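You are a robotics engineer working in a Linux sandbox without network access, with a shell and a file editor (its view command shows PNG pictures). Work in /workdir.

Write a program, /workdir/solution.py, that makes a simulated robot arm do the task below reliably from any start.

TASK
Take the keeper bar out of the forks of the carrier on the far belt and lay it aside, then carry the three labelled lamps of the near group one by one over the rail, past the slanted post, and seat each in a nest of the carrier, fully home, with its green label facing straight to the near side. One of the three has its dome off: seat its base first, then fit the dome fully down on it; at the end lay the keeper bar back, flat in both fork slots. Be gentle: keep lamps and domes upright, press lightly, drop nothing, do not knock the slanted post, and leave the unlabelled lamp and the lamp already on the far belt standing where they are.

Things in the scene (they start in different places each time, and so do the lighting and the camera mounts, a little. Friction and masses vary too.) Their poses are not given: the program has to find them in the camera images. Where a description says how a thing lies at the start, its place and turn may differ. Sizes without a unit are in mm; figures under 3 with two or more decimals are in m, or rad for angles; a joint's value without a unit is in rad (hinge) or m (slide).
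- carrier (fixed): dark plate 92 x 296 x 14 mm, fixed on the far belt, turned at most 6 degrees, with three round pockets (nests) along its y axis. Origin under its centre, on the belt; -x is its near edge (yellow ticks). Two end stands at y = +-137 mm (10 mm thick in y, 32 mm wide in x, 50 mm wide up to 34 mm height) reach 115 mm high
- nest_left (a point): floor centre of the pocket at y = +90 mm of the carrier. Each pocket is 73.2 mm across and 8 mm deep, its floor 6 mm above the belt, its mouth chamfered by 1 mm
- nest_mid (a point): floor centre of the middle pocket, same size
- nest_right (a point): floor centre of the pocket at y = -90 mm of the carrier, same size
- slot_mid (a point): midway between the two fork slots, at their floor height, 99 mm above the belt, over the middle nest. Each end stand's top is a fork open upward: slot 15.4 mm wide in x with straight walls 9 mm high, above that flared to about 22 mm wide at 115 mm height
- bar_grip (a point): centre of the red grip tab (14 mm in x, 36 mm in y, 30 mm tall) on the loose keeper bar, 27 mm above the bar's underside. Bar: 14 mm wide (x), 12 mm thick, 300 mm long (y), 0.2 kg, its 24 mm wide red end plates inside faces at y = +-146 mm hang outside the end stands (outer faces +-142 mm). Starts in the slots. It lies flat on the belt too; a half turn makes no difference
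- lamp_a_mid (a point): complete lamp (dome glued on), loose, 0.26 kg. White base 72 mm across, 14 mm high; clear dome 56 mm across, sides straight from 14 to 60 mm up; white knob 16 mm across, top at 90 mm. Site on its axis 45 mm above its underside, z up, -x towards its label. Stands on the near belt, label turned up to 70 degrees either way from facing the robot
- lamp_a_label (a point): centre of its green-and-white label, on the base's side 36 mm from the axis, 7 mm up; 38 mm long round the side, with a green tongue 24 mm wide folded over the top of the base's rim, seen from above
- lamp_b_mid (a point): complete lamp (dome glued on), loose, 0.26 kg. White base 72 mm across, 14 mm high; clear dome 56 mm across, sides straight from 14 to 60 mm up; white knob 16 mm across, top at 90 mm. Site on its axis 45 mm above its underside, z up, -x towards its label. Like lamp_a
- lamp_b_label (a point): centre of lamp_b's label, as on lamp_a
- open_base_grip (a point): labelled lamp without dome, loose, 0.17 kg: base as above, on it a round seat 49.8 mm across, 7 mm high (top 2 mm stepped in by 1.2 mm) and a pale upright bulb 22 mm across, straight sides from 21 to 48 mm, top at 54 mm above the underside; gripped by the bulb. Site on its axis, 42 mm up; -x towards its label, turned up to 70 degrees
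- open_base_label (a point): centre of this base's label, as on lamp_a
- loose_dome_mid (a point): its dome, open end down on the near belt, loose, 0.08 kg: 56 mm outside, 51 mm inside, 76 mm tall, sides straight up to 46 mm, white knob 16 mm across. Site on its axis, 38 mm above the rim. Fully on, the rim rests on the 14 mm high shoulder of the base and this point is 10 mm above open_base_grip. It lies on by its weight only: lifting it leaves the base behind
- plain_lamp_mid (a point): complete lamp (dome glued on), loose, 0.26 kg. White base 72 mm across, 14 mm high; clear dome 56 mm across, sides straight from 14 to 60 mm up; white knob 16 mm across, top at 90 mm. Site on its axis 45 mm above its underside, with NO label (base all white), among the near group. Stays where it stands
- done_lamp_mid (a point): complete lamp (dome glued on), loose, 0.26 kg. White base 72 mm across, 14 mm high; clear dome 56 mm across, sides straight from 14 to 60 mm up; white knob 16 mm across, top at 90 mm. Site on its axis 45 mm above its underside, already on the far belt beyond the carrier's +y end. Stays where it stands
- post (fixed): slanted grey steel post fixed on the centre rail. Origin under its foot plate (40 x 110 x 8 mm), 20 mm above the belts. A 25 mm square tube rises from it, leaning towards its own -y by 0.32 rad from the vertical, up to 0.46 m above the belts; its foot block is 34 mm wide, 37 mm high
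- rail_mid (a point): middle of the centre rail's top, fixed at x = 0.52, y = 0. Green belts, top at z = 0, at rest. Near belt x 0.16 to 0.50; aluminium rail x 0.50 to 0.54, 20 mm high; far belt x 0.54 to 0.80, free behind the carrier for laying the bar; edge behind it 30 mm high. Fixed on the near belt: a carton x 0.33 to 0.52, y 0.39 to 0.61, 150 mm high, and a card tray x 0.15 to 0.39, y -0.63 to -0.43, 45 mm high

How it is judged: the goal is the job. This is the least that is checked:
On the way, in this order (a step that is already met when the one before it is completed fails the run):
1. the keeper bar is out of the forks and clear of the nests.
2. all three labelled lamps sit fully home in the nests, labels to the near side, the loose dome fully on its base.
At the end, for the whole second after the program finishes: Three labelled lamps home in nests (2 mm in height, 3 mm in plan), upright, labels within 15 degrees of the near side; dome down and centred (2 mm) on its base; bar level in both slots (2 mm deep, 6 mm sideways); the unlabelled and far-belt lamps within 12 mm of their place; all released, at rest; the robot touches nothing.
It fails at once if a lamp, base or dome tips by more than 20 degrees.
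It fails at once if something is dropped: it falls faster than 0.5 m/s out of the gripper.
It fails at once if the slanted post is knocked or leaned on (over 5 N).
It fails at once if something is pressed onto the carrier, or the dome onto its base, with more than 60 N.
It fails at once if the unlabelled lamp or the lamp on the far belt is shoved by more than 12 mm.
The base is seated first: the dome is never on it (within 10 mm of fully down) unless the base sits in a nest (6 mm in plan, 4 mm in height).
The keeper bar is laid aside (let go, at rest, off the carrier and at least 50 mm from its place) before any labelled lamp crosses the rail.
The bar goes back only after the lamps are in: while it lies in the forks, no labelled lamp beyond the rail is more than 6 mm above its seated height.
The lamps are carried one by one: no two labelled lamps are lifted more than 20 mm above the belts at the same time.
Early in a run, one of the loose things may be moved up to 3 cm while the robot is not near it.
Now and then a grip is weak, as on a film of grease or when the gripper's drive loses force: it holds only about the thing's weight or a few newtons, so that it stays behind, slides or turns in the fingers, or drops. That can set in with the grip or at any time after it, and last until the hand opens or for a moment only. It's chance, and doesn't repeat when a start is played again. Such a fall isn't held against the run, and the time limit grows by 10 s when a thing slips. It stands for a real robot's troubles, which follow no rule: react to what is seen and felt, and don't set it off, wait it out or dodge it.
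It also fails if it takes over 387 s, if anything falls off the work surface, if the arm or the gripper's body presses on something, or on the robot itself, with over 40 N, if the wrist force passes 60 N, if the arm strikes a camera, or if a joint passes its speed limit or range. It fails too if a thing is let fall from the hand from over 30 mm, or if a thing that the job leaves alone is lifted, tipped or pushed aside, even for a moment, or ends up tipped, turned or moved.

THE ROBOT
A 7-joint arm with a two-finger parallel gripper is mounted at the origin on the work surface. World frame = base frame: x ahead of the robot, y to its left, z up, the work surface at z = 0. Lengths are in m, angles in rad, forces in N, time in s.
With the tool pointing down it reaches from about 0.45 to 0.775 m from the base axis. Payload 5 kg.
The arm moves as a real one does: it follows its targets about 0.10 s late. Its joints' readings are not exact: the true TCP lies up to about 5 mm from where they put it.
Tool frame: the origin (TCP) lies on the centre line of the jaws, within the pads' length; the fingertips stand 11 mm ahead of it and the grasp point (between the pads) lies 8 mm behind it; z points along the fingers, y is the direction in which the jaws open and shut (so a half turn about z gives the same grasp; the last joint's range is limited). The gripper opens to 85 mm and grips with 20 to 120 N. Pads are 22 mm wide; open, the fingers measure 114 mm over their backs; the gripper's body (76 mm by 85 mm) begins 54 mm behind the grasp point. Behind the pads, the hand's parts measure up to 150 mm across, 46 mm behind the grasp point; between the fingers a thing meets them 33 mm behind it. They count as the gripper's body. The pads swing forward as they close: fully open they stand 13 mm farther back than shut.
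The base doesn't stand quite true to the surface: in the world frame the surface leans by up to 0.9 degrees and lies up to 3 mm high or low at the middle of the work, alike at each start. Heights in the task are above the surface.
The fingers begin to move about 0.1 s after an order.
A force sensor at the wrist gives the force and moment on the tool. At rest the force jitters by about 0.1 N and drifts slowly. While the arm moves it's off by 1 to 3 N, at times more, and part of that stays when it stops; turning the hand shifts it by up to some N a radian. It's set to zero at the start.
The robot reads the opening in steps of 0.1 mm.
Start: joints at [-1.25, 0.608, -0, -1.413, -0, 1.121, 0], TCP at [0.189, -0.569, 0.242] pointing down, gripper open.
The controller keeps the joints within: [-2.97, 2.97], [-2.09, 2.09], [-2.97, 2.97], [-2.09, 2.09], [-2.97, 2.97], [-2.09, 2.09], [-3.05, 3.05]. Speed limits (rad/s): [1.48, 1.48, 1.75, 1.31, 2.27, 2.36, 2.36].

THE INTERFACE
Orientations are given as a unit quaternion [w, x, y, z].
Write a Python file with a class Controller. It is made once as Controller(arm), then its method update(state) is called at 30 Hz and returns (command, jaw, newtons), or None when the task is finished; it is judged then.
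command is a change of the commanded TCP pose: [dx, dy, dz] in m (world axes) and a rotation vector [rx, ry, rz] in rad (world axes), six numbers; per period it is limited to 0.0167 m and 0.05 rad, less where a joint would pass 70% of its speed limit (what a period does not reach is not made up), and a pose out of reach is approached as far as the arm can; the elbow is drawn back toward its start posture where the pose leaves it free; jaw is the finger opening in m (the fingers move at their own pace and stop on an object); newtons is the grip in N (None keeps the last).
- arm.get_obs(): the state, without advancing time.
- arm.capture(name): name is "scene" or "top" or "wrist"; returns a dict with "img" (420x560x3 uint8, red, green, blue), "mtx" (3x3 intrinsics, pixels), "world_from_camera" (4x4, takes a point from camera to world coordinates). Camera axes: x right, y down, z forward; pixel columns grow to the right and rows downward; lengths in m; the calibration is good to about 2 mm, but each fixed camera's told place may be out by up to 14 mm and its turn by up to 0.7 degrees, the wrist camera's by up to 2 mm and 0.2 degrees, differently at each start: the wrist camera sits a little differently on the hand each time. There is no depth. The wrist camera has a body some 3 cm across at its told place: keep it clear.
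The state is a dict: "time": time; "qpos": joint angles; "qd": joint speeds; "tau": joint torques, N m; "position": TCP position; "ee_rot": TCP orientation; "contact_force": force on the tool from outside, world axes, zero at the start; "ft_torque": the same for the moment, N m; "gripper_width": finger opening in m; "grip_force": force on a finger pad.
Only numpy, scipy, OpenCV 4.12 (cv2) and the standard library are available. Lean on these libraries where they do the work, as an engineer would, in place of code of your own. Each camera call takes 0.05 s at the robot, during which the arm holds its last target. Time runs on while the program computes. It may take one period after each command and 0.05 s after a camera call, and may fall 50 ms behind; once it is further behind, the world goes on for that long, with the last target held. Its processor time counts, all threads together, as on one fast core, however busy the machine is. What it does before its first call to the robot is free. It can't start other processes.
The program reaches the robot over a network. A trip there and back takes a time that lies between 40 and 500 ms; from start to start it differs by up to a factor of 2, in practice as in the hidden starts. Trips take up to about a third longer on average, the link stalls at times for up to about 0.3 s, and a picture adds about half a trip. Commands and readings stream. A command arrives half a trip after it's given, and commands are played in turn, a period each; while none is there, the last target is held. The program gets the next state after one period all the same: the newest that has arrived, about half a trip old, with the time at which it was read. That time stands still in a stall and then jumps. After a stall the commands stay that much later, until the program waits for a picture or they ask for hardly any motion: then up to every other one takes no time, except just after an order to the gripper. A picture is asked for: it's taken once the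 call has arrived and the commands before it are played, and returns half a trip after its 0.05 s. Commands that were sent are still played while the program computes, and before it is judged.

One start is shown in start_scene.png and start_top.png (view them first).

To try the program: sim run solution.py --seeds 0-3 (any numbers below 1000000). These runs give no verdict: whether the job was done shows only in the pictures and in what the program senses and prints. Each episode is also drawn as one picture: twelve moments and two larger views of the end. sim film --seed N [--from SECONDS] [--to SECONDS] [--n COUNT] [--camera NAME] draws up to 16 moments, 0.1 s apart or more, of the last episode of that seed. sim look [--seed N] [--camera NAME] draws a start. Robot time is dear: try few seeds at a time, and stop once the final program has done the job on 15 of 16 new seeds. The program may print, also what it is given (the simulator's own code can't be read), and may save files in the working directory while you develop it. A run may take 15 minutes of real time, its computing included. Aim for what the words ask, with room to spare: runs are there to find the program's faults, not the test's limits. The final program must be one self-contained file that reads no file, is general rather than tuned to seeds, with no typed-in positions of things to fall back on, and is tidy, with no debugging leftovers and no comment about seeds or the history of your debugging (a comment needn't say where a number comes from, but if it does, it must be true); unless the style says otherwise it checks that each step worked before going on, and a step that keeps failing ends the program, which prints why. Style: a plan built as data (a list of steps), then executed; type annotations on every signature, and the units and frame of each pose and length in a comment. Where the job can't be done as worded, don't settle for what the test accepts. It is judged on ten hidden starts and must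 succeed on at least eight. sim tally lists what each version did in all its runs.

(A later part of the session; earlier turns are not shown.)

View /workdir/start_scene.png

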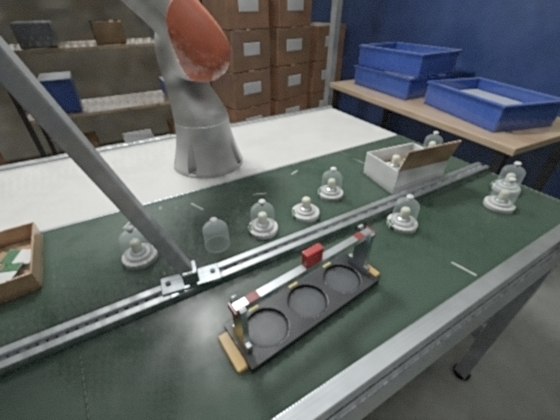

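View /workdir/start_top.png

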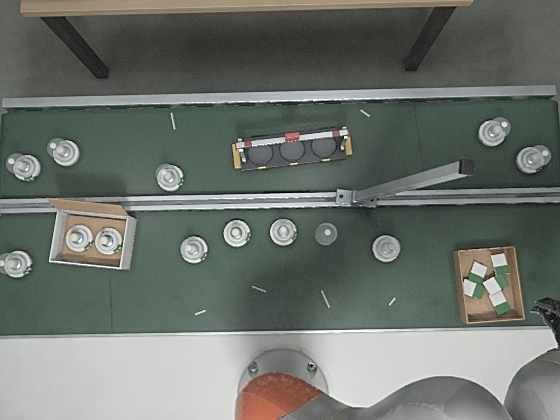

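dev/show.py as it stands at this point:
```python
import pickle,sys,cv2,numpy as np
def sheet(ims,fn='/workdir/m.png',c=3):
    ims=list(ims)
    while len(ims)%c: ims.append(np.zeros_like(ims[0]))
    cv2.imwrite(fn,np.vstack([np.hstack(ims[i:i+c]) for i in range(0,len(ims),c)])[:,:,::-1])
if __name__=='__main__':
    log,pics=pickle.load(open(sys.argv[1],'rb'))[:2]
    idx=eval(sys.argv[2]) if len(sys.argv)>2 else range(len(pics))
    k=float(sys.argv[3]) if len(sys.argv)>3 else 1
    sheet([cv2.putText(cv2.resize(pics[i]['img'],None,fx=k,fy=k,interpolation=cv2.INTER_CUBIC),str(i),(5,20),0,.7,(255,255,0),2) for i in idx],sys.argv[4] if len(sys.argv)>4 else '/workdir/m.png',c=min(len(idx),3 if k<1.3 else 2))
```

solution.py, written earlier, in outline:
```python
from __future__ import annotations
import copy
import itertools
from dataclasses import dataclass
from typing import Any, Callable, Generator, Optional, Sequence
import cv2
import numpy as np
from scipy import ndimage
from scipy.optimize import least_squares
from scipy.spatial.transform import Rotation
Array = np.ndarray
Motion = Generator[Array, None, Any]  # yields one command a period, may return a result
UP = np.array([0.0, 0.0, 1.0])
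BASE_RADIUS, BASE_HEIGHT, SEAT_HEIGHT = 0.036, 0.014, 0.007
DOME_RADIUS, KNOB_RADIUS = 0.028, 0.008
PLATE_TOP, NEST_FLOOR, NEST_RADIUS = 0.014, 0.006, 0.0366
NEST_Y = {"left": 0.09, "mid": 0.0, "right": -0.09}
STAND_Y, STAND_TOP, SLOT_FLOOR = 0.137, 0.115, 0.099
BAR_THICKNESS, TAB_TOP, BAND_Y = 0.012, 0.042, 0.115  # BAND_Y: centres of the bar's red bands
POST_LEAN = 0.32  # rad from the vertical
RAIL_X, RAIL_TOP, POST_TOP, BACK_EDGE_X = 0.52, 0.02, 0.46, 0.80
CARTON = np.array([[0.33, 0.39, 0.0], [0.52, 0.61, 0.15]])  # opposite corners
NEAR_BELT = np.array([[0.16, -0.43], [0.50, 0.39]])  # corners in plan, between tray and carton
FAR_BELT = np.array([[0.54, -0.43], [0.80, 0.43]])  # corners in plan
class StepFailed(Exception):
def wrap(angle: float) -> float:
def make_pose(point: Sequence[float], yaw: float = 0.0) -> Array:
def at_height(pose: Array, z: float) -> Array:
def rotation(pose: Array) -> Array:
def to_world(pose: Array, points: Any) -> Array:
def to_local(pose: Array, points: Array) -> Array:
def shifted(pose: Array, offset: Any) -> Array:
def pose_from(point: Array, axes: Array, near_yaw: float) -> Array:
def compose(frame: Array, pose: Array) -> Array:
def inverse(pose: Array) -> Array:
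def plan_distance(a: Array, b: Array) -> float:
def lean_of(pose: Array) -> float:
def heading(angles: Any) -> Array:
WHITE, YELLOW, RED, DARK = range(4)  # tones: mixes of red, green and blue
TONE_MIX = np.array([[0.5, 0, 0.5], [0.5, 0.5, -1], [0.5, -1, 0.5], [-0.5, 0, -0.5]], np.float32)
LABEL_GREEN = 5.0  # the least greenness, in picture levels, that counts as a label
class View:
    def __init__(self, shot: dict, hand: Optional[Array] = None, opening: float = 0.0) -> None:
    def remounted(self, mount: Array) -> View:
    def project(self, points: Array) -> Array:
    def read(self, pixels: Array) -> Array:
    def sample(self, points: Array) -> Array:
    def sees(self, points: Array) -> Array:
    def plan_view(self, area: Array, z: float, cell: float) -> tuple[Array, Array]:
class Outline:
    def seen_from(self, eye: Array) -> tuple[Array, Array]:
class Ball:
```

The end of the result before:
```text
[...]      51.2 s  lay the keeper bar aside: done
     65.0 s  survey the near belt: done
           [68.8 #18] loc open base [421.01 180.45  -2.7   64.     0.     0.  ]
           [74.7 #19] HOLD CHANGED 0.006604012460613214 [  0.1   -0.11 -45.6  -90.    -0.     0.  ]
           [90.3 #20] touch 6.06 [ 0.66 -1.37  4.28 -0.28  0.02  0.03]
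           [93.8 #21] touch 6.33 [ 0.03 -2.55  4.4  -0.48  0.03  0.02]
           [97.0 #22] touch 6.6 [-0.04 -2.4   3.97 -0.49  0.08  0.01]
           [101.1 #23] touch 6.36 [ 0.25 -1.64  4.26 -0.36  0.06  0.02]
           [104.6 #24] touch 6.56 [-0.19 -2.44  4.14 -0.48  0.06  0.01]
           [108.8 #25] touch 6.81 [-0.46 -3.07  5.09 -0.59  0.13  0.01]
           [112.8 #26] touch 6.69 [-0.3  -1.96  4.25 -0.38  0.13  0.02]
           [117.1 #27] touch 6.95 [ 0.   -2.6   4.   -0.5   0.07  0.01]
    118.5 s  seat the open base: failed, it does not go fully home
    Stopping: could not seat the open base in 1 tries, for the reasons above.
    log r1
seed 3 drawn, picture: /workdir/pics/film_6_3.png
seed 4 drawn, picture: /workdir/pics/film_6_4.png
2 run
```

```bash
cd /workdir; cat > dev/l.py <<'E'
import sys,pickle,time
sys.path.insert(0,'/workdir');sys.path.insert(0,'/workdir/dev')
from solution import *
import solution as S
from show import sheet
np.set_printoptions(precision=2,suppress=True,linewidth=170)
def mm(p): return np.r_[p[:3]*1e3,np.degrees(p[3:])]
def load(i,mount=None):
    st,pics,ev=pickle.load(open(f'/workdir/dev/r{i}.pkl','rb'))
    if mount is None: mount=ev[0][5] if ev else np.zeros(5)
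    vs=[]
    for p in pics:
        if p['name']=='wrist':
            ax=Rotation.from_quat(np.roll(p['st']["ee_rot"],-1)).as_matrix()*[1,-1,-1]
            v=View(p,pose_from(p['st']['position'],ax,p['yaw']),p['st']['gripper_width']).remounted(mount)
        else: v=View(p)
        v.img=p['img'];v.t=p['st']['time'];vs.append(v)
    return st,vs,ev
def draw(v,items,c=None,k=2.5,n=560):
    im=cv2.resize(v.img,None,fx=k,fy=k,interpolation=cv2.INTER_CUBIC)
    for model,pose in items:
      for part in model:
        P=to_world(pose,part.seen_from(to_local(pose,v.eye))[0].reshape(-1,3))
        for u,s in zip(v.project(P),v.sees(P)): cv2.circle(im,tuple(np.round((u+.5)*k-.5).astype(int)),1,(0,255,255) if s else (0,0,255),-1)
    c=v.project(items[0][1][:3]) if c is None else c
    return cv2.getRectSubPix(im,(n,n),(round(c[0]*k)+.5,round(c[1]*k)+.5))
E
cat > dev/f.py <<'E'
from l import *
ims=[]
for r in (0,1):
    st,vs,ev=load(r);print(mm(ev[0][4]),ev[0][5]*1e3)
    for e in ev:
        if e[0]=='hold' and e[1] in (19,21,28):
            v=vs[e[1]];ims.append(draw(v,[(BASE_RIM,compose(v.hand,e[3])),(TICKS+[circle(0,.0376,.014,(.014,.014))],e[4])]));print(mm(e[3]),mm(compose(inverse(e[4]),compose(v.hand,e[3]))))
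st,vs,ev=load(0)
ims+=[draw(vs[i],[(BAR_MARKS,ev[j][3])],(300,210),1.35) for i,j in ((6,0),(7,0),(11,3))]
sheet(ims)
E
python3 dev/f.py
```

View /workdir/m.png

```text
[625.99 -35.36   0.86   1.44  -0.22   0.  ] [ 0.49  0.58 -1.79  1.54  0.18]
[  0.   0. -39. -90.   0.   0.] [-171.37   50.25   54.27   42.57    0.22    0.  ]
[  0.   0. -39. -90.   0.   0.] [ 0.02  0.01 12.76  0.    0.   -0.01]
[  0.   0. -39. -90.   0.   0.] [ 3.73  2.52 13.2   0.   -0.   -0.01]
[668.69  16.24  -2.26  -4.35  -0.34   0.  ] [ 0.33  0.09 -0.57  1.01 -1.18]
[  0.1   -0.11 -45.6  -90.    -0.     0.  ] [-259.51  144.77   51.58   68.34    0.34    0.03]
[  0.1   -0.11 -45.6  -90.    -0.     0.  ] [ 0.05 -0.12 12.1  -0.01 -0.01 -0.01]
[  0.1   -0.11 -45.6  -90.    -0.     0.  ] [ 0.49  1.55 12.98 -0.02 -0.03 -0.  ]
```

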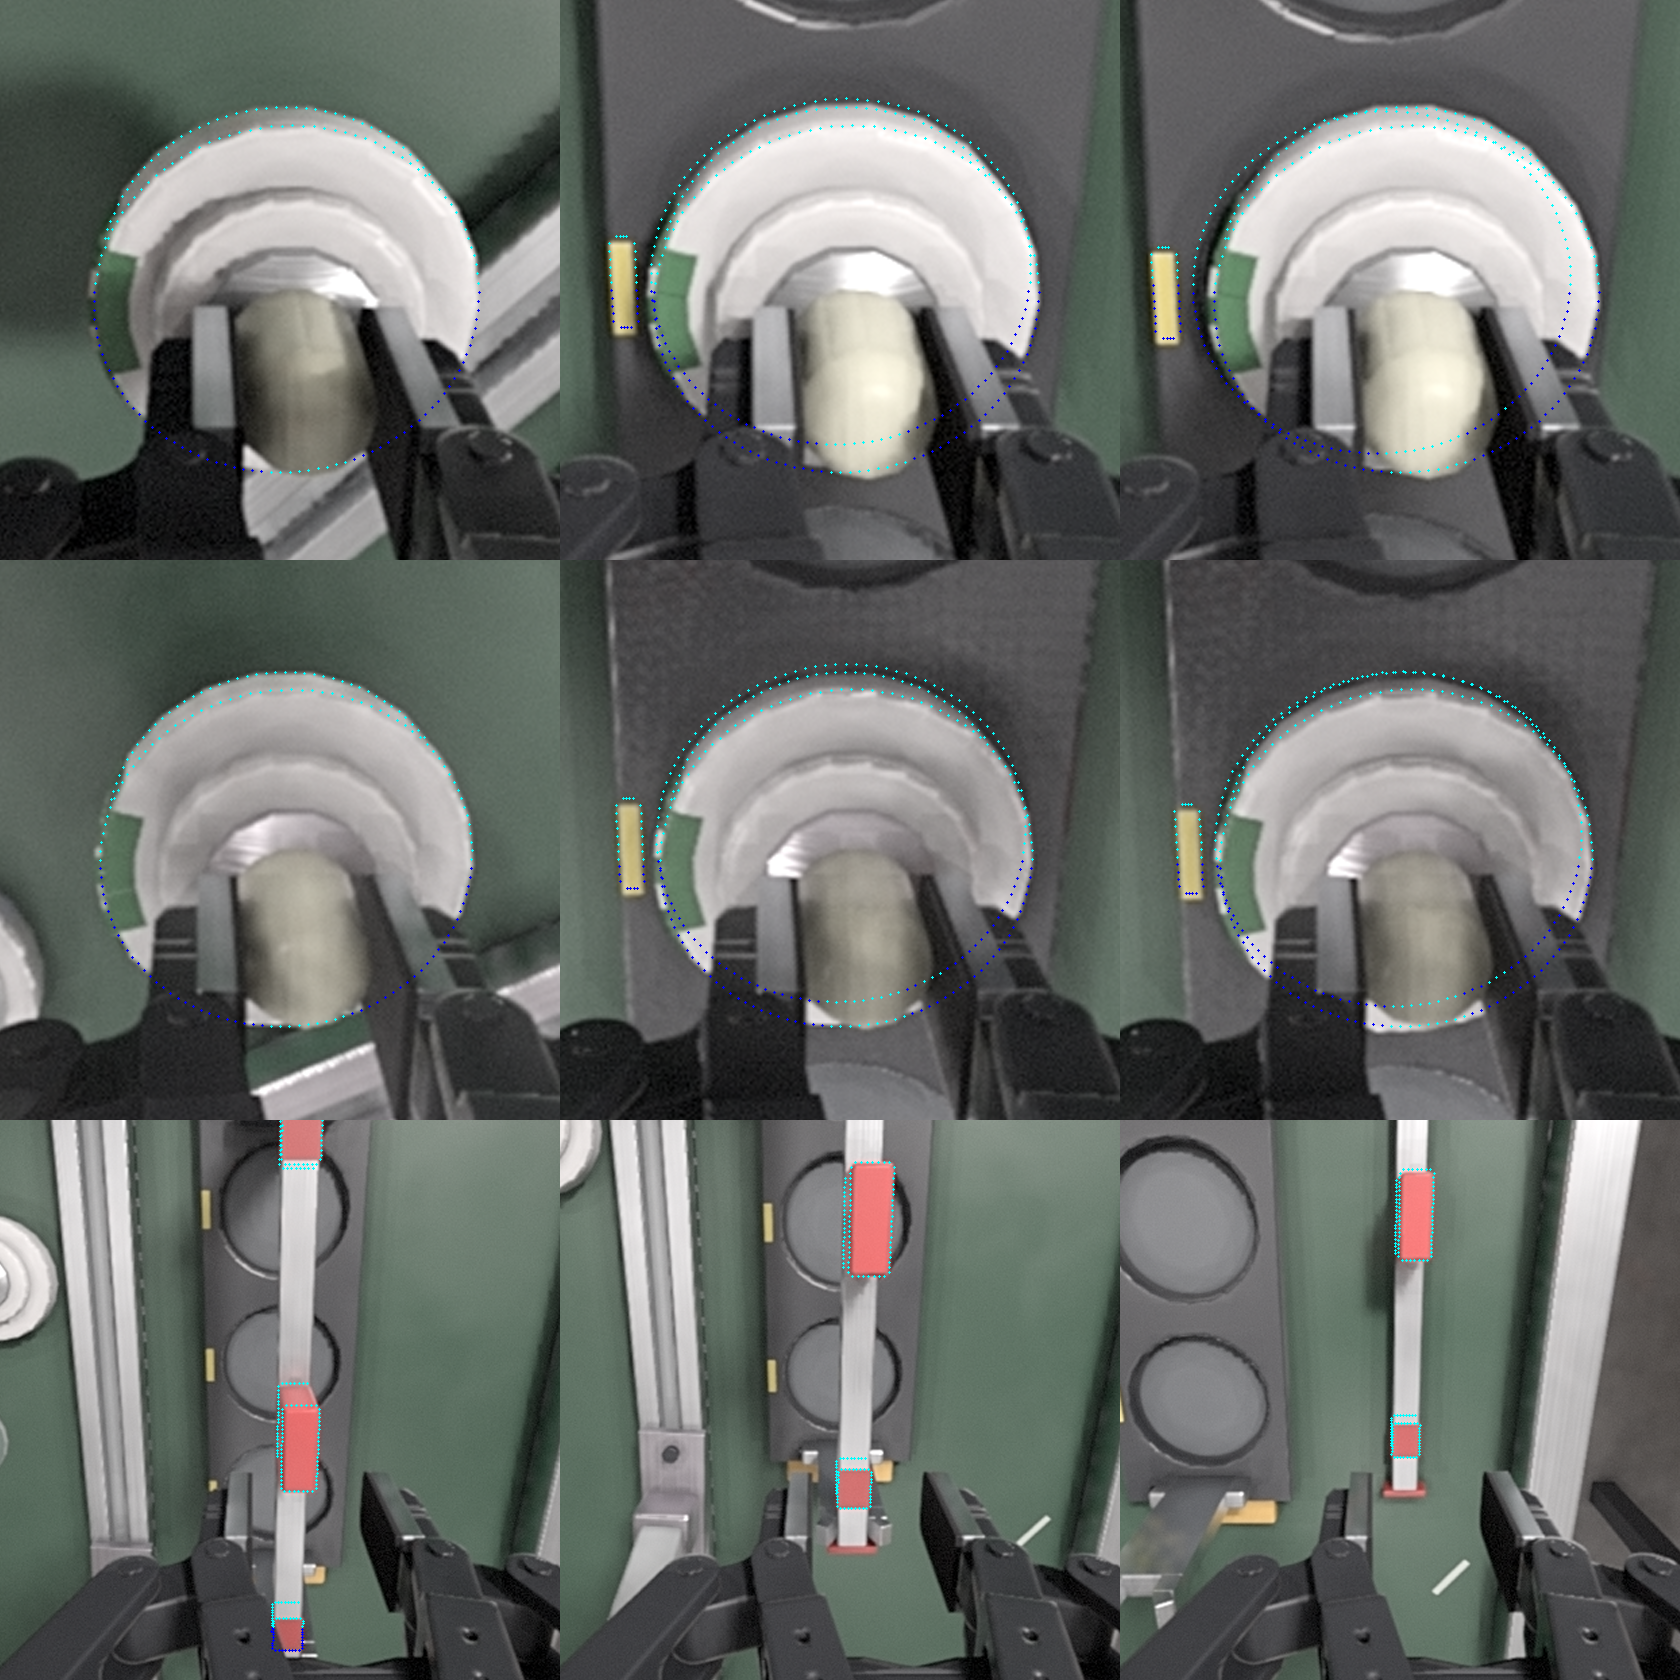

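```bash
cd /workdir; cat > dev/g.py <<'E'
from l import *
runs=[]
for r in eval(sys.argv[1]):
    st,vs,ev=load(r);C=ev[0][4];obs=[]
    for i,v in enumerate(vs):
        if v.hand is None: continue
        if obs and np.linalg.norm(v.hand-obs[-1][1].hand)<.005: continue
        for j,t in enumerate(TICKS):
            P=to_world(C,t.points+[0,0,.014])
            if v.sees(P).mean()<.99: continue
            f=fit_model([v],[t],C,[.005,.005,0,0,0,0],(5,3,2))
            if f.support>.8:
                c=t.points.mean(0)+[0,0,.014];obs.append((i,v,c,v.project(to_world(f.pose,c))))
    runs.append((C,obs));print(len(obs))
def res(q,free,pr=False):
    k=np.zeros(6);k[free]=q[:len(free)];q=q[len(free):].reshape(-1,10);o=[];pri=[]
    for (C,obs),x in zip(runs,q):
        for i,v,c,u in obs:
            w=v.remounted(x[5:]);d=(w.project(to_world(C+np.r_[x[:5],0],c))-w.mtx[:2,2])/375.6
            p=w.mtx[:2,2]+375.6*(d*(1+k[0]+k[1]*(d@d)+k[5]*(d@d)**2)*[1,1+k[4]]+k[2:4]);o+=list(u-p)
            if pr: print(i,c[1],u,round(v.hand[3],2),round(v.hand[2],3),u-p)
        pri+=list(x[7:]/.003*.2)
    return np.r_[o,pri]
for free in ([],[0],[1],[0,1],[0,1,4],[0,1,2,3]):
    r=least_squares(res,np.zeros(len(free)+10*len(runs)),args=(free,),loss='soft_l1',f_scale=.3,x_scale=.001);print(free,r.x[:len(free)]*1e3,r.fun.std());print(r.x[len(free):].reshape(-1,10)*1e3)
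res(r.x,free,len(runs)<3)
E
python3 dev/g.py 0,1
python3 - <<'E'
import sys;sys.path.insert(0,'/workdir/dev')
from l import *
st,vs,ev=load(1)
for l in st[::3]:
    if 71.5<l['time']<76: print(f"{l['time']:.2f}",(l['position']*1e3),l['contact_force'],l['jaw'],round(l['gripper_width']*1e3,1),round(l['grip_force'],1))
E
```

```text
33
32
[] [] 0.2827630538664274
[[ 0.04 -0.25 -0.77 -2.25 -2.    1.79 -1.09  2.83  2.45 -2.52]
 [ 0.1  -0.15 -0.57 -1.5  -2.29  2.27 -0.33  0.74  4.01 -2.89]]
[0] [11.86] 0.2543850389538567
[[ 0.02 -0.18 -3.74 -1.69 -2.07  3.43 -0.78  1.96  4.35 -1.91]
 [ 0.06 -0.09 -3.78 -1.19 -1.21  3.44 -0.2   0.34  4.38 -2.65]]
[1] [-15.22] 0.2611954309215729
[[ 0.02 -0.16  0.39 -1.68  0.07  1.73 -0.66  1.69  3.3  -1.94]
 [ 0.11 -0.07  0.37 -0.67 -1.07  2.26 -0.09  0.2   4.79 -2.23]]
[0, 1] [  9.38 -10.1 ] 0.23909934553240828
[[ 0.02 -0.14 -2.35 -1.48 -1.    3.01 -0.73  1.89  4.42 -1.79]
 [ 0.08 -0.05 -2.47 -0.74 -0.94  3.14 -0.12  0.21  4.66 -2.35]]
[0, 1, 4] [ 7.98 -7.76  1.7 ] 0.23292769778765843
[[-0.02 -0.17 -2.28 -1.94 -0.66  3.07 -0.83  2.12  4.66 -2.16]
 [ 0.04 -0.07 -2.42 -1.09 -1.15  3.25 -0.16  0.2   5.03 -2.72]]
[0, 1, 2, 3] [ 7.66 -8.83 -2.12 -0.11] 0.23619720753449852
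[[ 0.   -0.14 -1.9  -1.46 -1.24  2.83 -0.51  3.14  4.22 -2.28]
 [ 0.07 -0.04 -1.94 -0.67 -1.4   3.09  0.01  1.8   4.89 -2.86]]
1 0.09000000000000002 [293.71 252.79] -1.55 0.23 [-0.07  0.31]
1 1.1564823173178714e-19 [294.18 165.97] -1.55 0.23 [-0.15  0.27]
1 -0.09000000000000001 [294.7   63.91] -1.55 0.23 [-0.25  0.54]
2 0.09000000000000002 [302.47 281.31] -1.55 0.18 [0.03 0.26]
2 1.1564823173178714e-19 [304.33 183.55] -1.55 0.18 [ 0.15 -0.53]
2 -0.09000000000000001 [306.39  66.22] -1.55 0.18 [ 0.15 -0.58]
3 0.09000000000000002 [188.7  134.77] 0.02 0.18 [0.1 0. ]
3 1.1564823173178714e-19 [303.46 134.31] 0.02 0.18 [0.11 0.08]
3 -0.09000000000000001 [418.33 133.85] 0.02 0.18 [-0.2   0.03]
4 0.09000000000000002 [261.08  96.02] 1.59 0.23 [-0.03 -0.18]
4 1.1564823173178714e-19 [263.11 193.33] 1.59 0.23 [ 0.02 -0.18]
4 -0.09000000000000001 [264.89 276.59] 1.59 0.23 [ 0.1  -0.11]
5 0.09000000000000002 [243.54  71.03] 1.59 0.175 [ 0.07 -0.38]
5 1.1564823173178714e-19 [247.5  189.41] 1.59 0.175 [ 0.04 -0.2 ]
5 -0.09000000000000001 [250.7  287.54] 1.59 0.175 [-0.09 -0.14]
6 0.09000000000000002 [245.44  69.68] 1.6 0.185 [ 0.1  -0.35]
6 1.1564823173178714e-19 [248.47 184.79] 1.6 0.185 [ 0.07 -0.15]
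7 1.1564823173178714e-19 [247.1   79.39] 1.6 0.185 [0.33 0.12]
7 -0.09000000000000001 [249.9  192.81] 1.6 0.185 [0.22 0.06]
8 0.09000000000000002 [241.43  67.32] 1.59 0.168 [0.15 0.05]
8 1.1564823173178714e-19 [245.19 188.92] 1.59 0.168 [0.05 0.05]
9 0.09000000000000002 [89.97 69.61] 1.6 0.168 [0.16 0.03]
9 1.1564823173178714e-19 [107.96 190.77] 1.6 0.168 [0.26 0.26]
10 0.09000000000000002 [64.7  68.47] 1.6 0.135 [-0.25 -0.12]
10 1.1564823173178714e-19 [ 87.48 204.06] 1.6 0.135 [-0.06  0.42]
11 1.1564823173178714e-19 [67.73 79.88] 1.6 0.135 [-0.16  0.34]
11 -0.09000000000000001 [ 89.99 212.89] 1.6 0.135 [-0.09  0.26]
13 1.1564823173178714e-19 [513.07 237.72] 2.37 0.2 [0.29 0.52]
14 0.09000000000000002 [414.   293.31] 2.7 0.2 [-0.16  0.05]
15 0.09000000000000002 [232.23 351.87] 3.03 0.2 [-0.05 -0.17]
18 0.09000000000000002 [484.59 170.65] 2.34 0.135 [-0.42 -0.3 ]
18 -0.09000000000000001 [303.55 333.21] 2.34 0.135 [-0.59 -0.14]
20 1.1564823173178714e-19 [236.62 225.07] 1.6 0.094 [-0.08  0.  ]
1 0.09000000000000002 [278.85 244.81] -1.66 0.23 [0.03 0.4 ]
1 1.1564823173178714e-19 [277.47 157.49] -1.66 0.23 [-0.01  0.26]
1 -0.09000000000000001 [276.01  54.57] -1.66 0.23 [0.1  0.21]
2 0.09000000000000002 [301.72 280.96] -1.65 0.18 [0.03 0.08]
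2 1.1564823173178714e-19 [303.23 184.54] -1.65 0.18 [ 0.08 -0.6 ]
2 -0.09000000000000001 [305.    68.68] -1.65 0.18 [ 0.13 -0.79]
3 0.09000000000000002 [187.34 133.23] -0.08 0.18 [-0.02 -0.16]
3 1.1564823173178714e-19 [300.88 132.73] -0.08 0.18 [-0.07  0.04]
3 -0.09000000000000001 [414.87 132.09] -0.08 0.18 [-0.29  0.  ]
4 0.09000000000000002 [262.04  93.88] 1.49 0.23 [-0.11 -0.15]
4 1.1564823173178714e-19 [264.1  190.47] 1.49 0.23 [-0.1  -0.38]
4 -0.09000000000000001 [265.89 273.69] 1.49 0.23 [-0.07 -0.1 ]
5 0.09000000000000002 [244.78  68.57] 1.49 0.175 [-0.09 -0.48]
5 1.1564823173178714e-19 [248.76 186.53] 1.49 0.175 [-0.11  0.02]
5 -0.09000000000000001 [252.11 284.17] 1.49 0.175 [-0.12 -0.06]
6 0.09000000000000002 [245.8   70.22] 1.49 0.185 [ 0.01 -0.26]
6 1.1564823173178714e-19 [249.12 184.12] 1.49 0.185 [ 0.06 -0.09]
7 1.1564823173178714e-19 [246.94  77.05] 1.49 0.185 [ 0.2  -0.13]
7 -0.09000000000000001 [250.03 189.98] 1.49 0.185 [ 0.1  -0.03]
8 0.09000000000000002 [241.74  67.21] 1.49 0.168 [ 0.12 -0.04]
8 1.1564823173178714e-19 [245.45 187.56] 1.49 0.168 [-0.01 -0.08]
9 0.09000000000000002 [120.57  69.93] 1.49 0.168 [0.08 0.05]
9 1.1564823173178714e-19 [135.86 189.78] 1.49 0.168 [0.27 0.17]
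10 0.09000000000000002 [99.82 69.06] 1.49 0.135 [-0.09  0.11]
10 1.1564823173178714e-19 [118.98 202.96] 1.49 0.135 [0.1  0.43]
11 1.1564823173178714e-19 [105.45  80.21] 1.49 0.135 [0.11 0.29]
11 -0.09000000000000001 [123.75 212.  ] 1.49 0.135 [0.08 0.35]
14 1.1564823173178714e-19 [396.5  338.87] 2.7 0.2 [0.17 0.11]
14 -0.09000000000000001 [312.98 365.18] 2.7 0.2 [-0.28  0.24]
18 0.09000000000000002 [337.99 361.15] 2.69 0.135 [-0.85 -0.13]
20 0.09000000000000002 [233.08  66.7 ] 1.49 0.101 [-0.01 -0.06]
20 1.1564823173178714e-19 [238.86 219.52] 1.49 0.101 [-0.12  0.17]
71.58 [421.06 180.48  93.18] [4.2  6.35 0.42] 0.042 42.0 0.0
71.68 [421.05 180.49  81.39] [4.45 6.03 0.21] 0.042 42.0 0.0
71.78 [421.02 180.48  69.83] [3.46 6.   0.03] 0.042 42.0 0.0
71.89 [420.97 180.46  58.36] [ 3.34  6.25 -0.18] 0.042 42.0 0.0
71.99 [420.96 180.43  49.42] [ 3.66  5.55 -0.41] 0.042 42.0 0.0
72.11 [420.97 180.46  41.71] [ 3.83  5.7  -0.47] 0.042 42.0 0.0
72.18 [420.94 180.43  38.5 ] [ 3.52  5.95 -0.66] 0.042 42.0 0.0
72.28 [420.92 180.42  36.61] [ 3.69  5.87 -0.26] 0.042 42.0 0.0
72.40 [420.96 180.45  36.31] [3.82 5.69 0.15] 0.013999999999999999 42.0 0.0
72.50 [420.99 180.47  36.3 ] [3.96 5.58 0.11] 0.013999999999999999 42.0 0.0
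72.60 [421.   180.45  36.29] [3.87 5.72 0.13] 0.013999999999999999 42.0 0.0
72.62 [420.97 180.43  36.29] [3.86 5.83 0.15] 0.013999999999999999 42.0 0.0
72.71 [421.   180.46  36.3 ] [3.84 5.84 0.21] 0.013999999999999999 42.0 0.0
72.78 [420.99 180.43  36.29] [3.88 5.72 0.06] 0.013999999999999999 42.0 0.0
72.88 [420.99 180.43  36.29] [3.9  5.81 0.11] 0.013999999999999999 42.0 0.0
73.09 [420.98 180.44  36.32] [ 3.24  5.86 11.42] 0.013999999999999999 21.2 22.9
73.19 [421.02 180.49  36.38] [3.17 5.75 5.4 ] 0.013999999999999999 21.2 22.5
73.30 [421.02 180.48  36.39] [3.27 5.74 5.27] 0.013999999999999999 21.2 22.5
73.40 [421.05 180.51  36.4 ] [3.4  5.81 5.27] 0.013999999999999999 21.2 22.5
73.49 [421.03 180.47  36.38] [3.23 5.64 5.18] 0.013999999999999999 21.2 22.5
73.59 [421.03 180.5   36.38] [3.16 5.66 5.41] 0.013999999999999999 21.2 22.5
73.64 [421.03 180.47  36.38] [3.23 5.67 5.32] 0.013999999999999999 21.2 22.5
73.74 [421.03 180.48  36.41] [3.46 5.74 3.42] 0.013999999999999999 21.2 22.4
73.88 [420.93 180.44  37.45] [ 3.65  5.54 -1.97] 0.013999999999999999 21.2 21.8
73.99 [420.93 180.43  39.63] [ 3.53  5.79 -2.4 ] 0.013999999999999999 21.2 21.8
74.09 [420.94 180.43  42.37] [ 3.84  5.75 -1.86] 0.013999999999999999 21.2 21.8
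74.20 [420.96 180.43  45.33] [ 3.6   5.92 -1.46] 0.013999999999999999 21.2 21.8
74.29 [420.95 180.44  47.18] [ 3.65  5.89 -1.74] 0.013999999999999999 21.2 21.8
74.38 [420.96 180.45  48.17] [ 3.72  5.89 -2.28] 0.013999999999999999 21.2 21.8
74.50 [420.82 180.38  52.49] [ 4.02  5.38 -3.8 ] 0.013999999999999999 21.2 21.8
74.60 [420.84 180.4   62.15] [ 3.71  5.01 -3.21] 0.013999999999999999 21.2 21.8
75.64 [420.95 180.42  93.97] [ 3.86  5.79 -2.09] 0.013999999999999999 20.8 23.6
75.71 [420.94 180.4   93.95] [ 3.81  5.92 -2.13] 0.013999999999999999 20.8 23.6
75.81 [420.93 180.43  93.96] [ 3.75  5.74 -2.26] 0.013999999999999999 20.8 23.6
75.97 [420.94 180.4   93.94] [ 3.8   5.8  -2.18] 0.013999999999999999 20.8 23.6
```

```bash
cd /workdir; python3 dev/g.py 0, | head -8;  python3 dev/g.py 1, | head -8
cat > dev/h.py <<'E'
from l import *
for r in (0,1):
  for sc in (1,1.008):
    st,vs,ev=load(r,np.zeros(5))
    for v in vs: v.mtx[[0,1],[0,1]]*=sc
    for idx in (range(1,6),list(range(1,12))+[20,21]):
        F=fit_model([vs[i] for i in idx],TICKS,ev[0][4],[0.01, 0.01, 0.005, 0.03, 0.01, 0],(10, 6, 4, 2), mount_spread=[0.002, 0.002, 0.001, 0.001, 0.002])
        print(sc,mm(F.pose),F.mount*1e3,round(F.support,2))
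        w=[v.remounted(F.mount) if v.hand is not None else v for v in vs]
        M=[rectangle(RED, (0, 0), (0.0135, 0.0355), .0415, BAR_THICKNESS)]+[rectangle(RED, (0, y), (0.015, 0.020), BAR_THICKNESS, BAR_THICKNESS) for y in (-.115,.115)]
        for ii in ((6,7),range(1,8)):
            B=fit_model([w[i] for i in ii],M,shifted(F.pose,.099*UP),[.005,.005,.01,.05,.03,0]);print('     bar',mm(compose(inverse(F.pose),B.pose)),round(B.support,2))
        H=fit_model([w[21]],TICKS,F.pose,[.002,.002,.002,0,0,0],(5,3,2));print('     hover',mm(compose(inverse(F.pose),H.pose)),round(H.support,2))
        B=fit_model(w[17:19],BASE_RIM,ev[4][3],[.005,.005,.01,0,0,0]);print('     base',to_local(w[19].hand,B.pose[:3])*1e3,mm(B.pose),B.support)
        v=w[19];B=max((fit_model([v],BASE_RIM,shifted(v.hand,[x,0,z]),[.002,.002,.003,0,0,0],(3,2)) for x in (-.002,0,.002) for z in (-.039,-.045)),key=lambda f:f.support);print('     held',to_local(v.hand,B.pose[:3])*1e3,B.support)
E
python3 dev/h.py
```

```text
33
[] [] 0.27230389674359035
[[ 0.04 -0.25 -0.77 -2.25 -2.    1.79 -1.09  2.83  2.45 -2.52]]
[0] [10.7] 0.2496937167911328
[[ 0.02 -0.19 -3.45 -1.73 -2.09  3.27 -0.82  2.07  4.18 -1.96]]
[1] [-12.08] 0.2525352628384446
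[[ 0.03 -0.17  0.15 -1.8  -0.35  1.74 -0.76  1.97  3.13 -2.06]]
[0, 1] [ 7.91 -7.3 ] 0.23714419510707188
32
[] [] 0.293057802872162
[[ 0.1  -0.15 -0.57 -1.5  -2.29  2.27 -0.33  0.74  4.01 -2.89]]
[0] [13.08] 0.2583911486446058
[[ 0.05 -0.09 -4.1  -1.16 -1.09  3.59 -0.19  0.32  4.52 -2.6 ]]
[1] [-21.82] 0.2609128350489054
[[ 0.11 -0.05  0.78 -0.31 -0.59  2.23  0.03 -0.1   5.06 -1.94]]
[0, 1] [ 10.54 -16.6 ] 0.2313851710720134
1 [625.98 -35.38   0.64   1.44  -0.25   0.  ] [ 0.24  0.35 -1.05  0.66  0.39] 0.99
     bar [ 1.01 -1.34 99.24  0.06  0.44 -0.01] 0.92
     bar [ 0.87 -1.14 99.38  0.04  0.48 -0.01] 0.79
     hover [-0.42 -1.63 -0.67  0.    0.    0.  ] 0.75
     base [ -0.07  -0.13 -93.34] [453.54  10.83   0.61  44.     0.     0.  ] 0.9041666666666667
     held [ -0.47  -0.72 -39.97] 0.765625
1 [626.   -35.62   0.07   1.37  -0.39   0.  ] [ 0.49 -0.11  0.3   1.65 -0.26] 0.97
     bar [ 1.17 -1.33 99.79  0.09  0.48 -0.01] 0.92
     bar [ 0.92 -1.15 99.97  0.06  0.59 -0.01] 0.77
     hover [-0.27 -1.38 -0.05  0.    0.    0.  ] 0.75
     base [ -0.09  -0.2  -93.32] [453.61  10.87   0.63  44.     0.     0.  ] 0.9
     held [  0.22  -0.32 -38.19] 0.78125
1.008 [625.98 -35.37  -1.71   1.45  -0.23   0.  ] [ 0.29  0.28 -0.85  0.68  0.28] 0.99
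     bar [ 1.05 -1.72 99.98  0.03  0.37 -0.01] 0.92
     bar [  0.86  -1.54 100.52   0.05   0.7   -0.02] 0.75
     hover [-0.4  -1.99  0.37  0.    0.    0.  ] 0.75
     base [ -0.62  -0.12 -95.15] [453.92  10.43  -1.19  44.     0.     0.  ] 0.9041666666666667
     held [ -0.99  -0.81 -41.79] 0.765625
1.008 [626.02 -35.55  -1.85   1.36  -0.35   0.  ] [ 0.62 -0.19  0.51  1.88 -0.64] 0.98
     bar [  1.21  -1.67 100.07   0.07   0.38  -0.01] 0.91
     bar [  0.92  -1.49 100.64   0.08   0.77  -0.02] 0.72
     hover [-0.22 -1.77  0.54  0.    0.    0.  ] 0.75
     base [ -0.63  -0.2  -95.13] [453.99  10.48  -1.18  44.     0.     0.  ] 0.9041666666666667
     held [ -0.81  -0.94 -41.47] 0.7692307692307693
1 [668.69  16.26  -2.44  -4.3   -0.4    0.  ] [ 0.15  0.07 -0.33  0.45 -0.69] 0.99
     bar [ 1.61 -1.97 97.04 -0.01 -0.39 -0.03] 0.92
     bar [ 1.17 -1.01 98.67  0.    0.21  0.02] 0.72
     hover [-0.21 -1.67 -0.68  0.   -0.    0.  ] 0.69
     base [ -0.07  -0.02 -96.7 ] [421.02 180.41  -2.74  64.     0.     0.  ] 0.8916666666666667
     held [  0.05  -0.13 -45.64] 0.8939393939393939
1 [668.71  16.    -3.16  -4.4   -0.4    0.  ] [ 0.6   0.02 -0.26  2.01 -1.22] 0.96
     bar [ 1.58 -1.63 97.89  0.07 -0.44 -0.03] 0.93
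     bar [ 1.08 -0.93 99.69  0.07  0.21  0.02] 0.76
     hover [-0.33 -1.32  0.08  0.   -0.   -0.  ] 0.71
     base [ -0.04  -0.03 -96.59] [421.   180.43  -2.63  64.     0.     0.  ] 0.8916666666666667
     held [  0.25  -0.12 -45.38] 0.8970588235294118
1.008 [668.68  16.28  -4.8   -4.3   -0.37   0.  ] [ 0.18  0.09 -0.38  0.48 -0.61] 0.98
     bar [ 1.58 -2.27 98.08 -0.02 -0.31 -0.02] 0.94
     bar [ 1.16 -0.99 99.83 -0.    0.14  0.01] 0.68
     hover [-0.2  -2.09  0.39  0.    0.    0.  ] 0.69
     base [ -0.65  -0.02 -98.51] [421.54 180.15  -4.55  64.     0.     0.  ] 0.9
     held [ -0.35  -0.1  -46.87] 0.8823529411764706
1.008 [668.73  16.05  -5.16  -4.41  -0.36   0.  ] [ 0.53 -0.07 -0.    1.7  -1.52] 0.96
     bar [ 1.56 -1.93 98.58  0.06 -0.35 -0.03] 0.93
     bar [  1.1   -0.88 100.22   0.06   0.09   0.01] 0.67
     hover [-0.31 -1.79  0.8   0.   -0.   -0.  ] 0.69
     base [ -0.65  -0.04 -98.45] [421.55 180.17  -4.49  64.     0.     0.  ] 0.8916666666666667
     held [ -0.22  -0.13 -46.76] 0.8823529411764706
```

```bash
cd /workdir; cat > dev/k.py <<'E'
from l import *
def axes(q):
    R=np.eye(3);p=np.zeros(3);o=[]
    for a,l,x in zip(([0,0,1],[0,1,0],[0,0,1],[0,-1,0],[0,0,1],[0,1,0],[0,0,1]),(0,.36,0,.42,0,.4,0),q):
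        p=p+R@[0,0,l];o.append((R@a,p));R=R@Rotation.from_rotvec(np.array(a)*x).as_matrix()
    return np.array(o)
runs=[]
for r in eval(sys.argv[1]):
    st,vs,ev=load(r,np.zeros(5));C=ev[0][4];obs=[]
    T=np.array([s['time'] for s in st]);Q=np.array([s['qpos'] for s in st]);b=.0008;y=Q[0].copy();Sg=[]
    for q in Q: y=np.clip(y,q-b,q+b);Sg.append((y-q)/b)
    last=None
    for i,v in enumerate(vs):
        if v.hand is None: continue
        k=min(np.searchsorted(T,v.t),len(T)-1);v.s=Sg[k];A=axes(Q[k]);v.Jw=A[:,0].T;v.Jp=np.cross(A[:,0],v.eye-A[:,1]).T;v.q=Q[k]
        for j,t in enumerate(TICKS):
            P=to_world(C,t.points+[0,0,.014])
            if v.sees(P).mean()<.5: continue
            h=v.hand;v2=copy.copy(v);v2.opening=.2
            if v2.sees(P).mean()<.99: continue
            f=fit_model([v2],[t],C,[.005,.005,0,0,0,0],(5,3,2))
            if f.support>.85:
                c=t.points.mean(0)+[0,0,.014];obs.append((i,v,c,v.project(to_world(f.pose,c))))
                if len(sys.argv)>2 and last!=i: print(i,mm(v.hand)[:4],mm(f.pose-C)[:2],v.s,v.q[[0,2,4]]);last=i
    runs.append((C,obs))
def res(x,C,obs,free):
    z=np.zeros(len(sig));z[free]=x;z=z*sig;o=[]
    for i,v,c,u in obs:
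        w=v.remounted(z[5:10]);dq=z[12:19]+z[19:26]*v.s;w.eye=w.eye+v.Jp@dq;w.axes=cv2.Rodrigues(v.Jw@dq)[0]@w.axes
        d=(w.project(to_world(C+np.r_[z[:5],0],c))-w.mtx[:2,2])/375.6
        o+=list(u-w.mtx[:2,2]-375.6*d*(1+z[10]+z[11]*(d@d)))
    return np.r_[o,x*.12]
sig=np.r_[[.01]*5,.002,.002,.004,.004,.004,.01,.02,[.002]*7,[.001]*7]
for C,obs in runs:
  for free in (np.r_[:12],np.r_[:19],np.r_[:12,19:26],np.r_[:26]):
    r=least_squares(res,np.zeros(len(free)),args=(C,obs,free));z=np.zeros(26);z[free]=r.x;z*=sig*1e3
    print(round(r.fun[:2*len(obs)].std(),3),'C',z[:5],'m',z[5:10],'f',z[10:12],'\n        off',z[12:19],'play',z[19:])
E
python3 dev/k.py 0,1 v
```

```text
1 [579.65 -30.9  230.02 -88.95] [0.12 0.52] [-1. -1.  1.  1. -1.  1.  1.] [-0.11  0.08 -0.05]
2 [586.02 -34.8  180.02 -88.8 ] [0.03 0.52] [-1. -1.  1.  1. -1.  1.  1.] [-0.09  0.05 -0.04]
3 [541.   -35.66 180.02   1.15] [-0.9  -0.19] [-1.  1.  1.  1. -1.  1.  1.] [-0.26  0.26 -0.18]
4 [615.59 -14.09 230.04  91.11] [-0.03 -0.52] [-1.  1.  1. -1. -1.  1.  1.] [-0.24  0.35 -0.24]
5 [625.98 -33.98 174.99  91.1 ] [ 0.12 -0.9 ] [-1.  -1.   1.  -0.8 -1.   1.   1. ] [-0.2   0.23 -0.18]
6 [625.97 -34.86 185.01  91.44] [ 0.14 -0.88] [-1.  1.  1. -1. -1. -1.  1.] [-0.17  0.19 -0.15]
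7 [ 627.   -118.21  185.01   91.44] [ 0.17 -1.14] [ 1. -1.  1. -1. -1. -1.  1.] [-0.26  0.12 -0.1 ]
8 [627.23 -36.47 167.9   91.33] [ 0.16 -1.3 ] [ 1.    1.   -0.85 -1.   -1.   -1.    1.  ] [-0.07  0.02 -0.02]
9 [735.85 -32.52 167.86  91.44] [ 0.67 -1.64] [-1.   -1.    1.   -1.   -1.   -1.   -0.32] [-0.05  0.01 -0.01]
10 [735.94 -32.49 135.02  91.44] [ 0.7  -1.85] [ 1.  1. -1. -1. -1. -1.  1.] [-0.04  0.   -0.  ]
11 [ 736.99 -115.86  135.01   91.44] [ 0.47 -2.06] [ 1.   -1.   -0.36 -1.   -0.95 -1.    1.  ] [-0.16 -0.    0.  ]
13 [ 406.8  -139.35  200.02  135.79] [ 0.25 -0.71] [-1.   -0.95  0.1   1.    0.67 -0.51 -0.71] [-0.45  0.14 -0.06]
14 [429.98   0.01 200.   154.7 ] [ 0.   -0.45] [-1.    0.71  1.    0.98 -1.   -0.29  1.  ] [-0.18  0.21 -0.09]
15 [406.78 139.34 200.   173.61] [-0.32  0.37] [-1.    0.55  1.    0.95 -1.   -0.35  1.  ] [ 0.1   0.28 -0.12]
17 [454.26  11.62 134.99 134.01] [-0.4  -1.05] [ 1. -1.  1. -1. -1.  1. -1.] [ 0.05 -0.03  0.03]
18 [507.5  -49.51 135.   134.  ] [-0.01 -1.18] [ 1. -1. -1. -1.  1. -1.  1.] [-0.07 -0.03  0.03]
20 [625.92 -35.19  93.94  91.44] [ 0.14 -1.34] [ 1. -1. -1. -1.  1. -1. -1.] [ 0.03 -0.13  0.13]
21 [626.01 -35.15  52.62  91.44] [-0.01 -1.53] [ 1.   -0.49 -1.   -0.34  1.    0.4  -1.  ] [-0.05 -0.01  0.  ]
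22 [626.69 -35.07  52.7   91.44] [-0.05 -1.46] [ 1.   -0.42 -1.   -0.85  1.    0.29 -1.  ] [-0.05 -0.   -0.  ]
1 [607.9   34.29 229.99 -94.95] [-0.19  0.78] [-1.   -1.    1.    1.   -1.    1.    0.54] [ 0.    0.08 -0.05]
2 [628.1   19.18 179.99 -94.54] [-0.27  0.36] [ 1. -1.  1. -1. -1.  1.  1.] [-0.    0.06 -0.04]
3 [583.25  22.77 179.99  -4.59] [-0.92 -0.06] [-1.  1.  1.  1. -1.  1.  1.] [-0.14  0.26 -0.19]
4 [659.62  36.75 230.01  85.37] [-0.13 -0.49] [-1.    0.92  1.   -1.   -1.   -1.    1.  ] [-0.13  0.33 -0.25]
5 [667.99  16.03 175.    85.37] [-0.1  -0.83] [-1. -1.  1.  1. -1.  1.  1.] [-0.1   0.22 -0.18]
6 [668.67  17.08 185.    85.65] [-0.06 -0.88] [-1.  1.  1. -1. -1. -1.  1.] [-0.07  0.18 -0.15]
7 [661.55 -67.79 185.    85.65] [ 0.04 -0.98] [ 1.  1.  1.  1. -1.  1.  1.] [-0.17  0.12 -0.09]
8 [670.04  14.94 167.9   85.65] [ 0.01 -1.22] [ 1.  1. -1. -1. -1. -1.  1.] [ 0.01  0.02 -0.02]
9 [757.67   9.62 167.87  85.65] [ 0.33 -1.78] [ 1. -1.  1. -1. -1. -1.  1.] [ 0.01  0.01 -0.01]
10 [757.72   9.62 134.98  85.65] [ 0.34 -2.1 ] [ 1.  1. -1. -1. -1. -1.  1.] [ 0.01  0.   -0.  ]
11 [748.56 -73.22 134.98  85.65] [ 0.3  -2.16] [ 1.    1.   -0.48  1.   -1.    1.    1.  ] [-0.1 -0.   0. ]
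14 [429.98  -0.01 200.02 154.69] [0.02 0.55] [-1.   -1.   -1.    0.97  1.   -1.   -1.  ] [-0.19  0.23 -0.1 ]
18 [492.44 142.33 135.01 154.  ] [-0.46 -0.13] [ 1. -1.  1. -1. -1. -1.  1.] [ 0.23  0.07 -0.05]
20 [668.48  16.45 100.51  85.65] [ 0.19 -1.45] [ 1. -1. -1. -1.  1. -1. -1.] [ 0.12 -0.16  0.16]
21 [668.61  16.36  55.44  85.65] [ 0.02 -1.56] [ 1.   -0.42 -1.   -0.17  1.    0.27 -1.  ] [ 0.03 -0.   -0.  ]
22 [668.75  16.93  55.72  85.64] [ 0.03 -1.49] [ 0.51 -0.27 -1.   -0.77  1.   -0.23 -1.  ] [ 0.03 -0.   -0.  ]
24 [668.77  16.93  55.7   85.64] [ 0.02 -1.44] [ 0.89 -0.71 -0.94 -0.71  0.92  0.66  0.17] [ 0.03 -0.   -0.  ]
26 [669.06  17.99  56.24  85.63] [ 0.03 -1.43] [-0.83 -0.3  -0.68 -0.88  0.91 -0.2  -0.97] [ 0.03 -0.   -0.  ]
27 [668.92  17.51  56.04  85.64] [ 0.05 -1.49] [ 0.33 -0.43 -0.83 -0.14  0.89  0.6   0.32] [ 0.03 -0.   -0.  ]
0.256 C [ 0.04 -0.2  -1.94 -1.19 -1.43] m [ 3.26 -0.64  1.61  5.62 -1.29] f [ 7.43 -8.38] 
        off [0. 0. 0. 0. 0. 0. 0.] play [0. 0. 0. 0. 0. 0. 0.]
0.098 C [-0.53 -3.89  0.04 -5.52 -2.6 ] m [ 0.59  0.36 -2.09 -0.54 -3.77] f [-0.66 -2.39] 
        off [ 0.35  0.46 -3.05  2.49 -3.9   3.96  0.94] play [0. 0. 0. 0. 0. 0. 0.]
0.221 C [ 0.   -0.39 -0.6  -1.71 -0.52] m [ 1.8  -0.38  0.94  2.97 -1.7 ] f [ 1.44 -7.69] 
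        off [0. 0. 0. 0. 0. 0. 0.] play [ 0.36 -0.17  0.07 -0.14  0.13 -0.19 -0.01]
0.084 C [-0.19 -3.56  0.99 -5.04 -2.49] m [ 0.37  0.46 -2.1  -0.58 -3.36] f [-2.71 -4.56] 
        off [ 0.31  0.08 -2.68  2.61 -3.68  3.7   0.81] play [ 0.16  0.    0.09 -0.09 -0.07  0.02  0.17]
0.232 C [ 0.1  -0.06 -2.03 -0.21 -0.95] m [ 3.44 -0.61  1.52  6.07 -3.18] f [  9.33 -17.39] 
        off [0. 0. 0. 0. 0. 0. 0.] play [0. 0. 0. 0. 0. 0. 0.]
0.086 C [-0.19 -3.81 -0.74 -4.93 -2.04] m [ 0.93 -0.3  -0.1   0.22 -5.59] f [ 1.82 -4.07] 
        off [ 0.35  0.63 -2.74  2.05 -4.16  3.11  1.44] play [0. 0. 0. 0. 0. 0. 0.]
0.167 C [ 0.1  -0.18 -1.3  -0.32 -0.21] m [ 2.56 -0.44  0.94  4.32 -3.11] f [  5.33 -14.21] 
        off [0. 0. 0. 0. 0. 0. 0.] play [ 0.27  0.06 -0.03 -0.17  0.23 -0.2   0.01]
0.08 C [-0.2  -3.43 -1.08 -4.47 -2.04] m [ 1.06 -0.37  0.14  0.54 -5.46] f [ 2.04 -4.2 ] 
        off [ 0.31  1.24 -2.29  2.12 -4.11  2.79  1.43] play [ 0.05  0.03 -0.05 -0.03 -0.13 -0.   -0.17]
```

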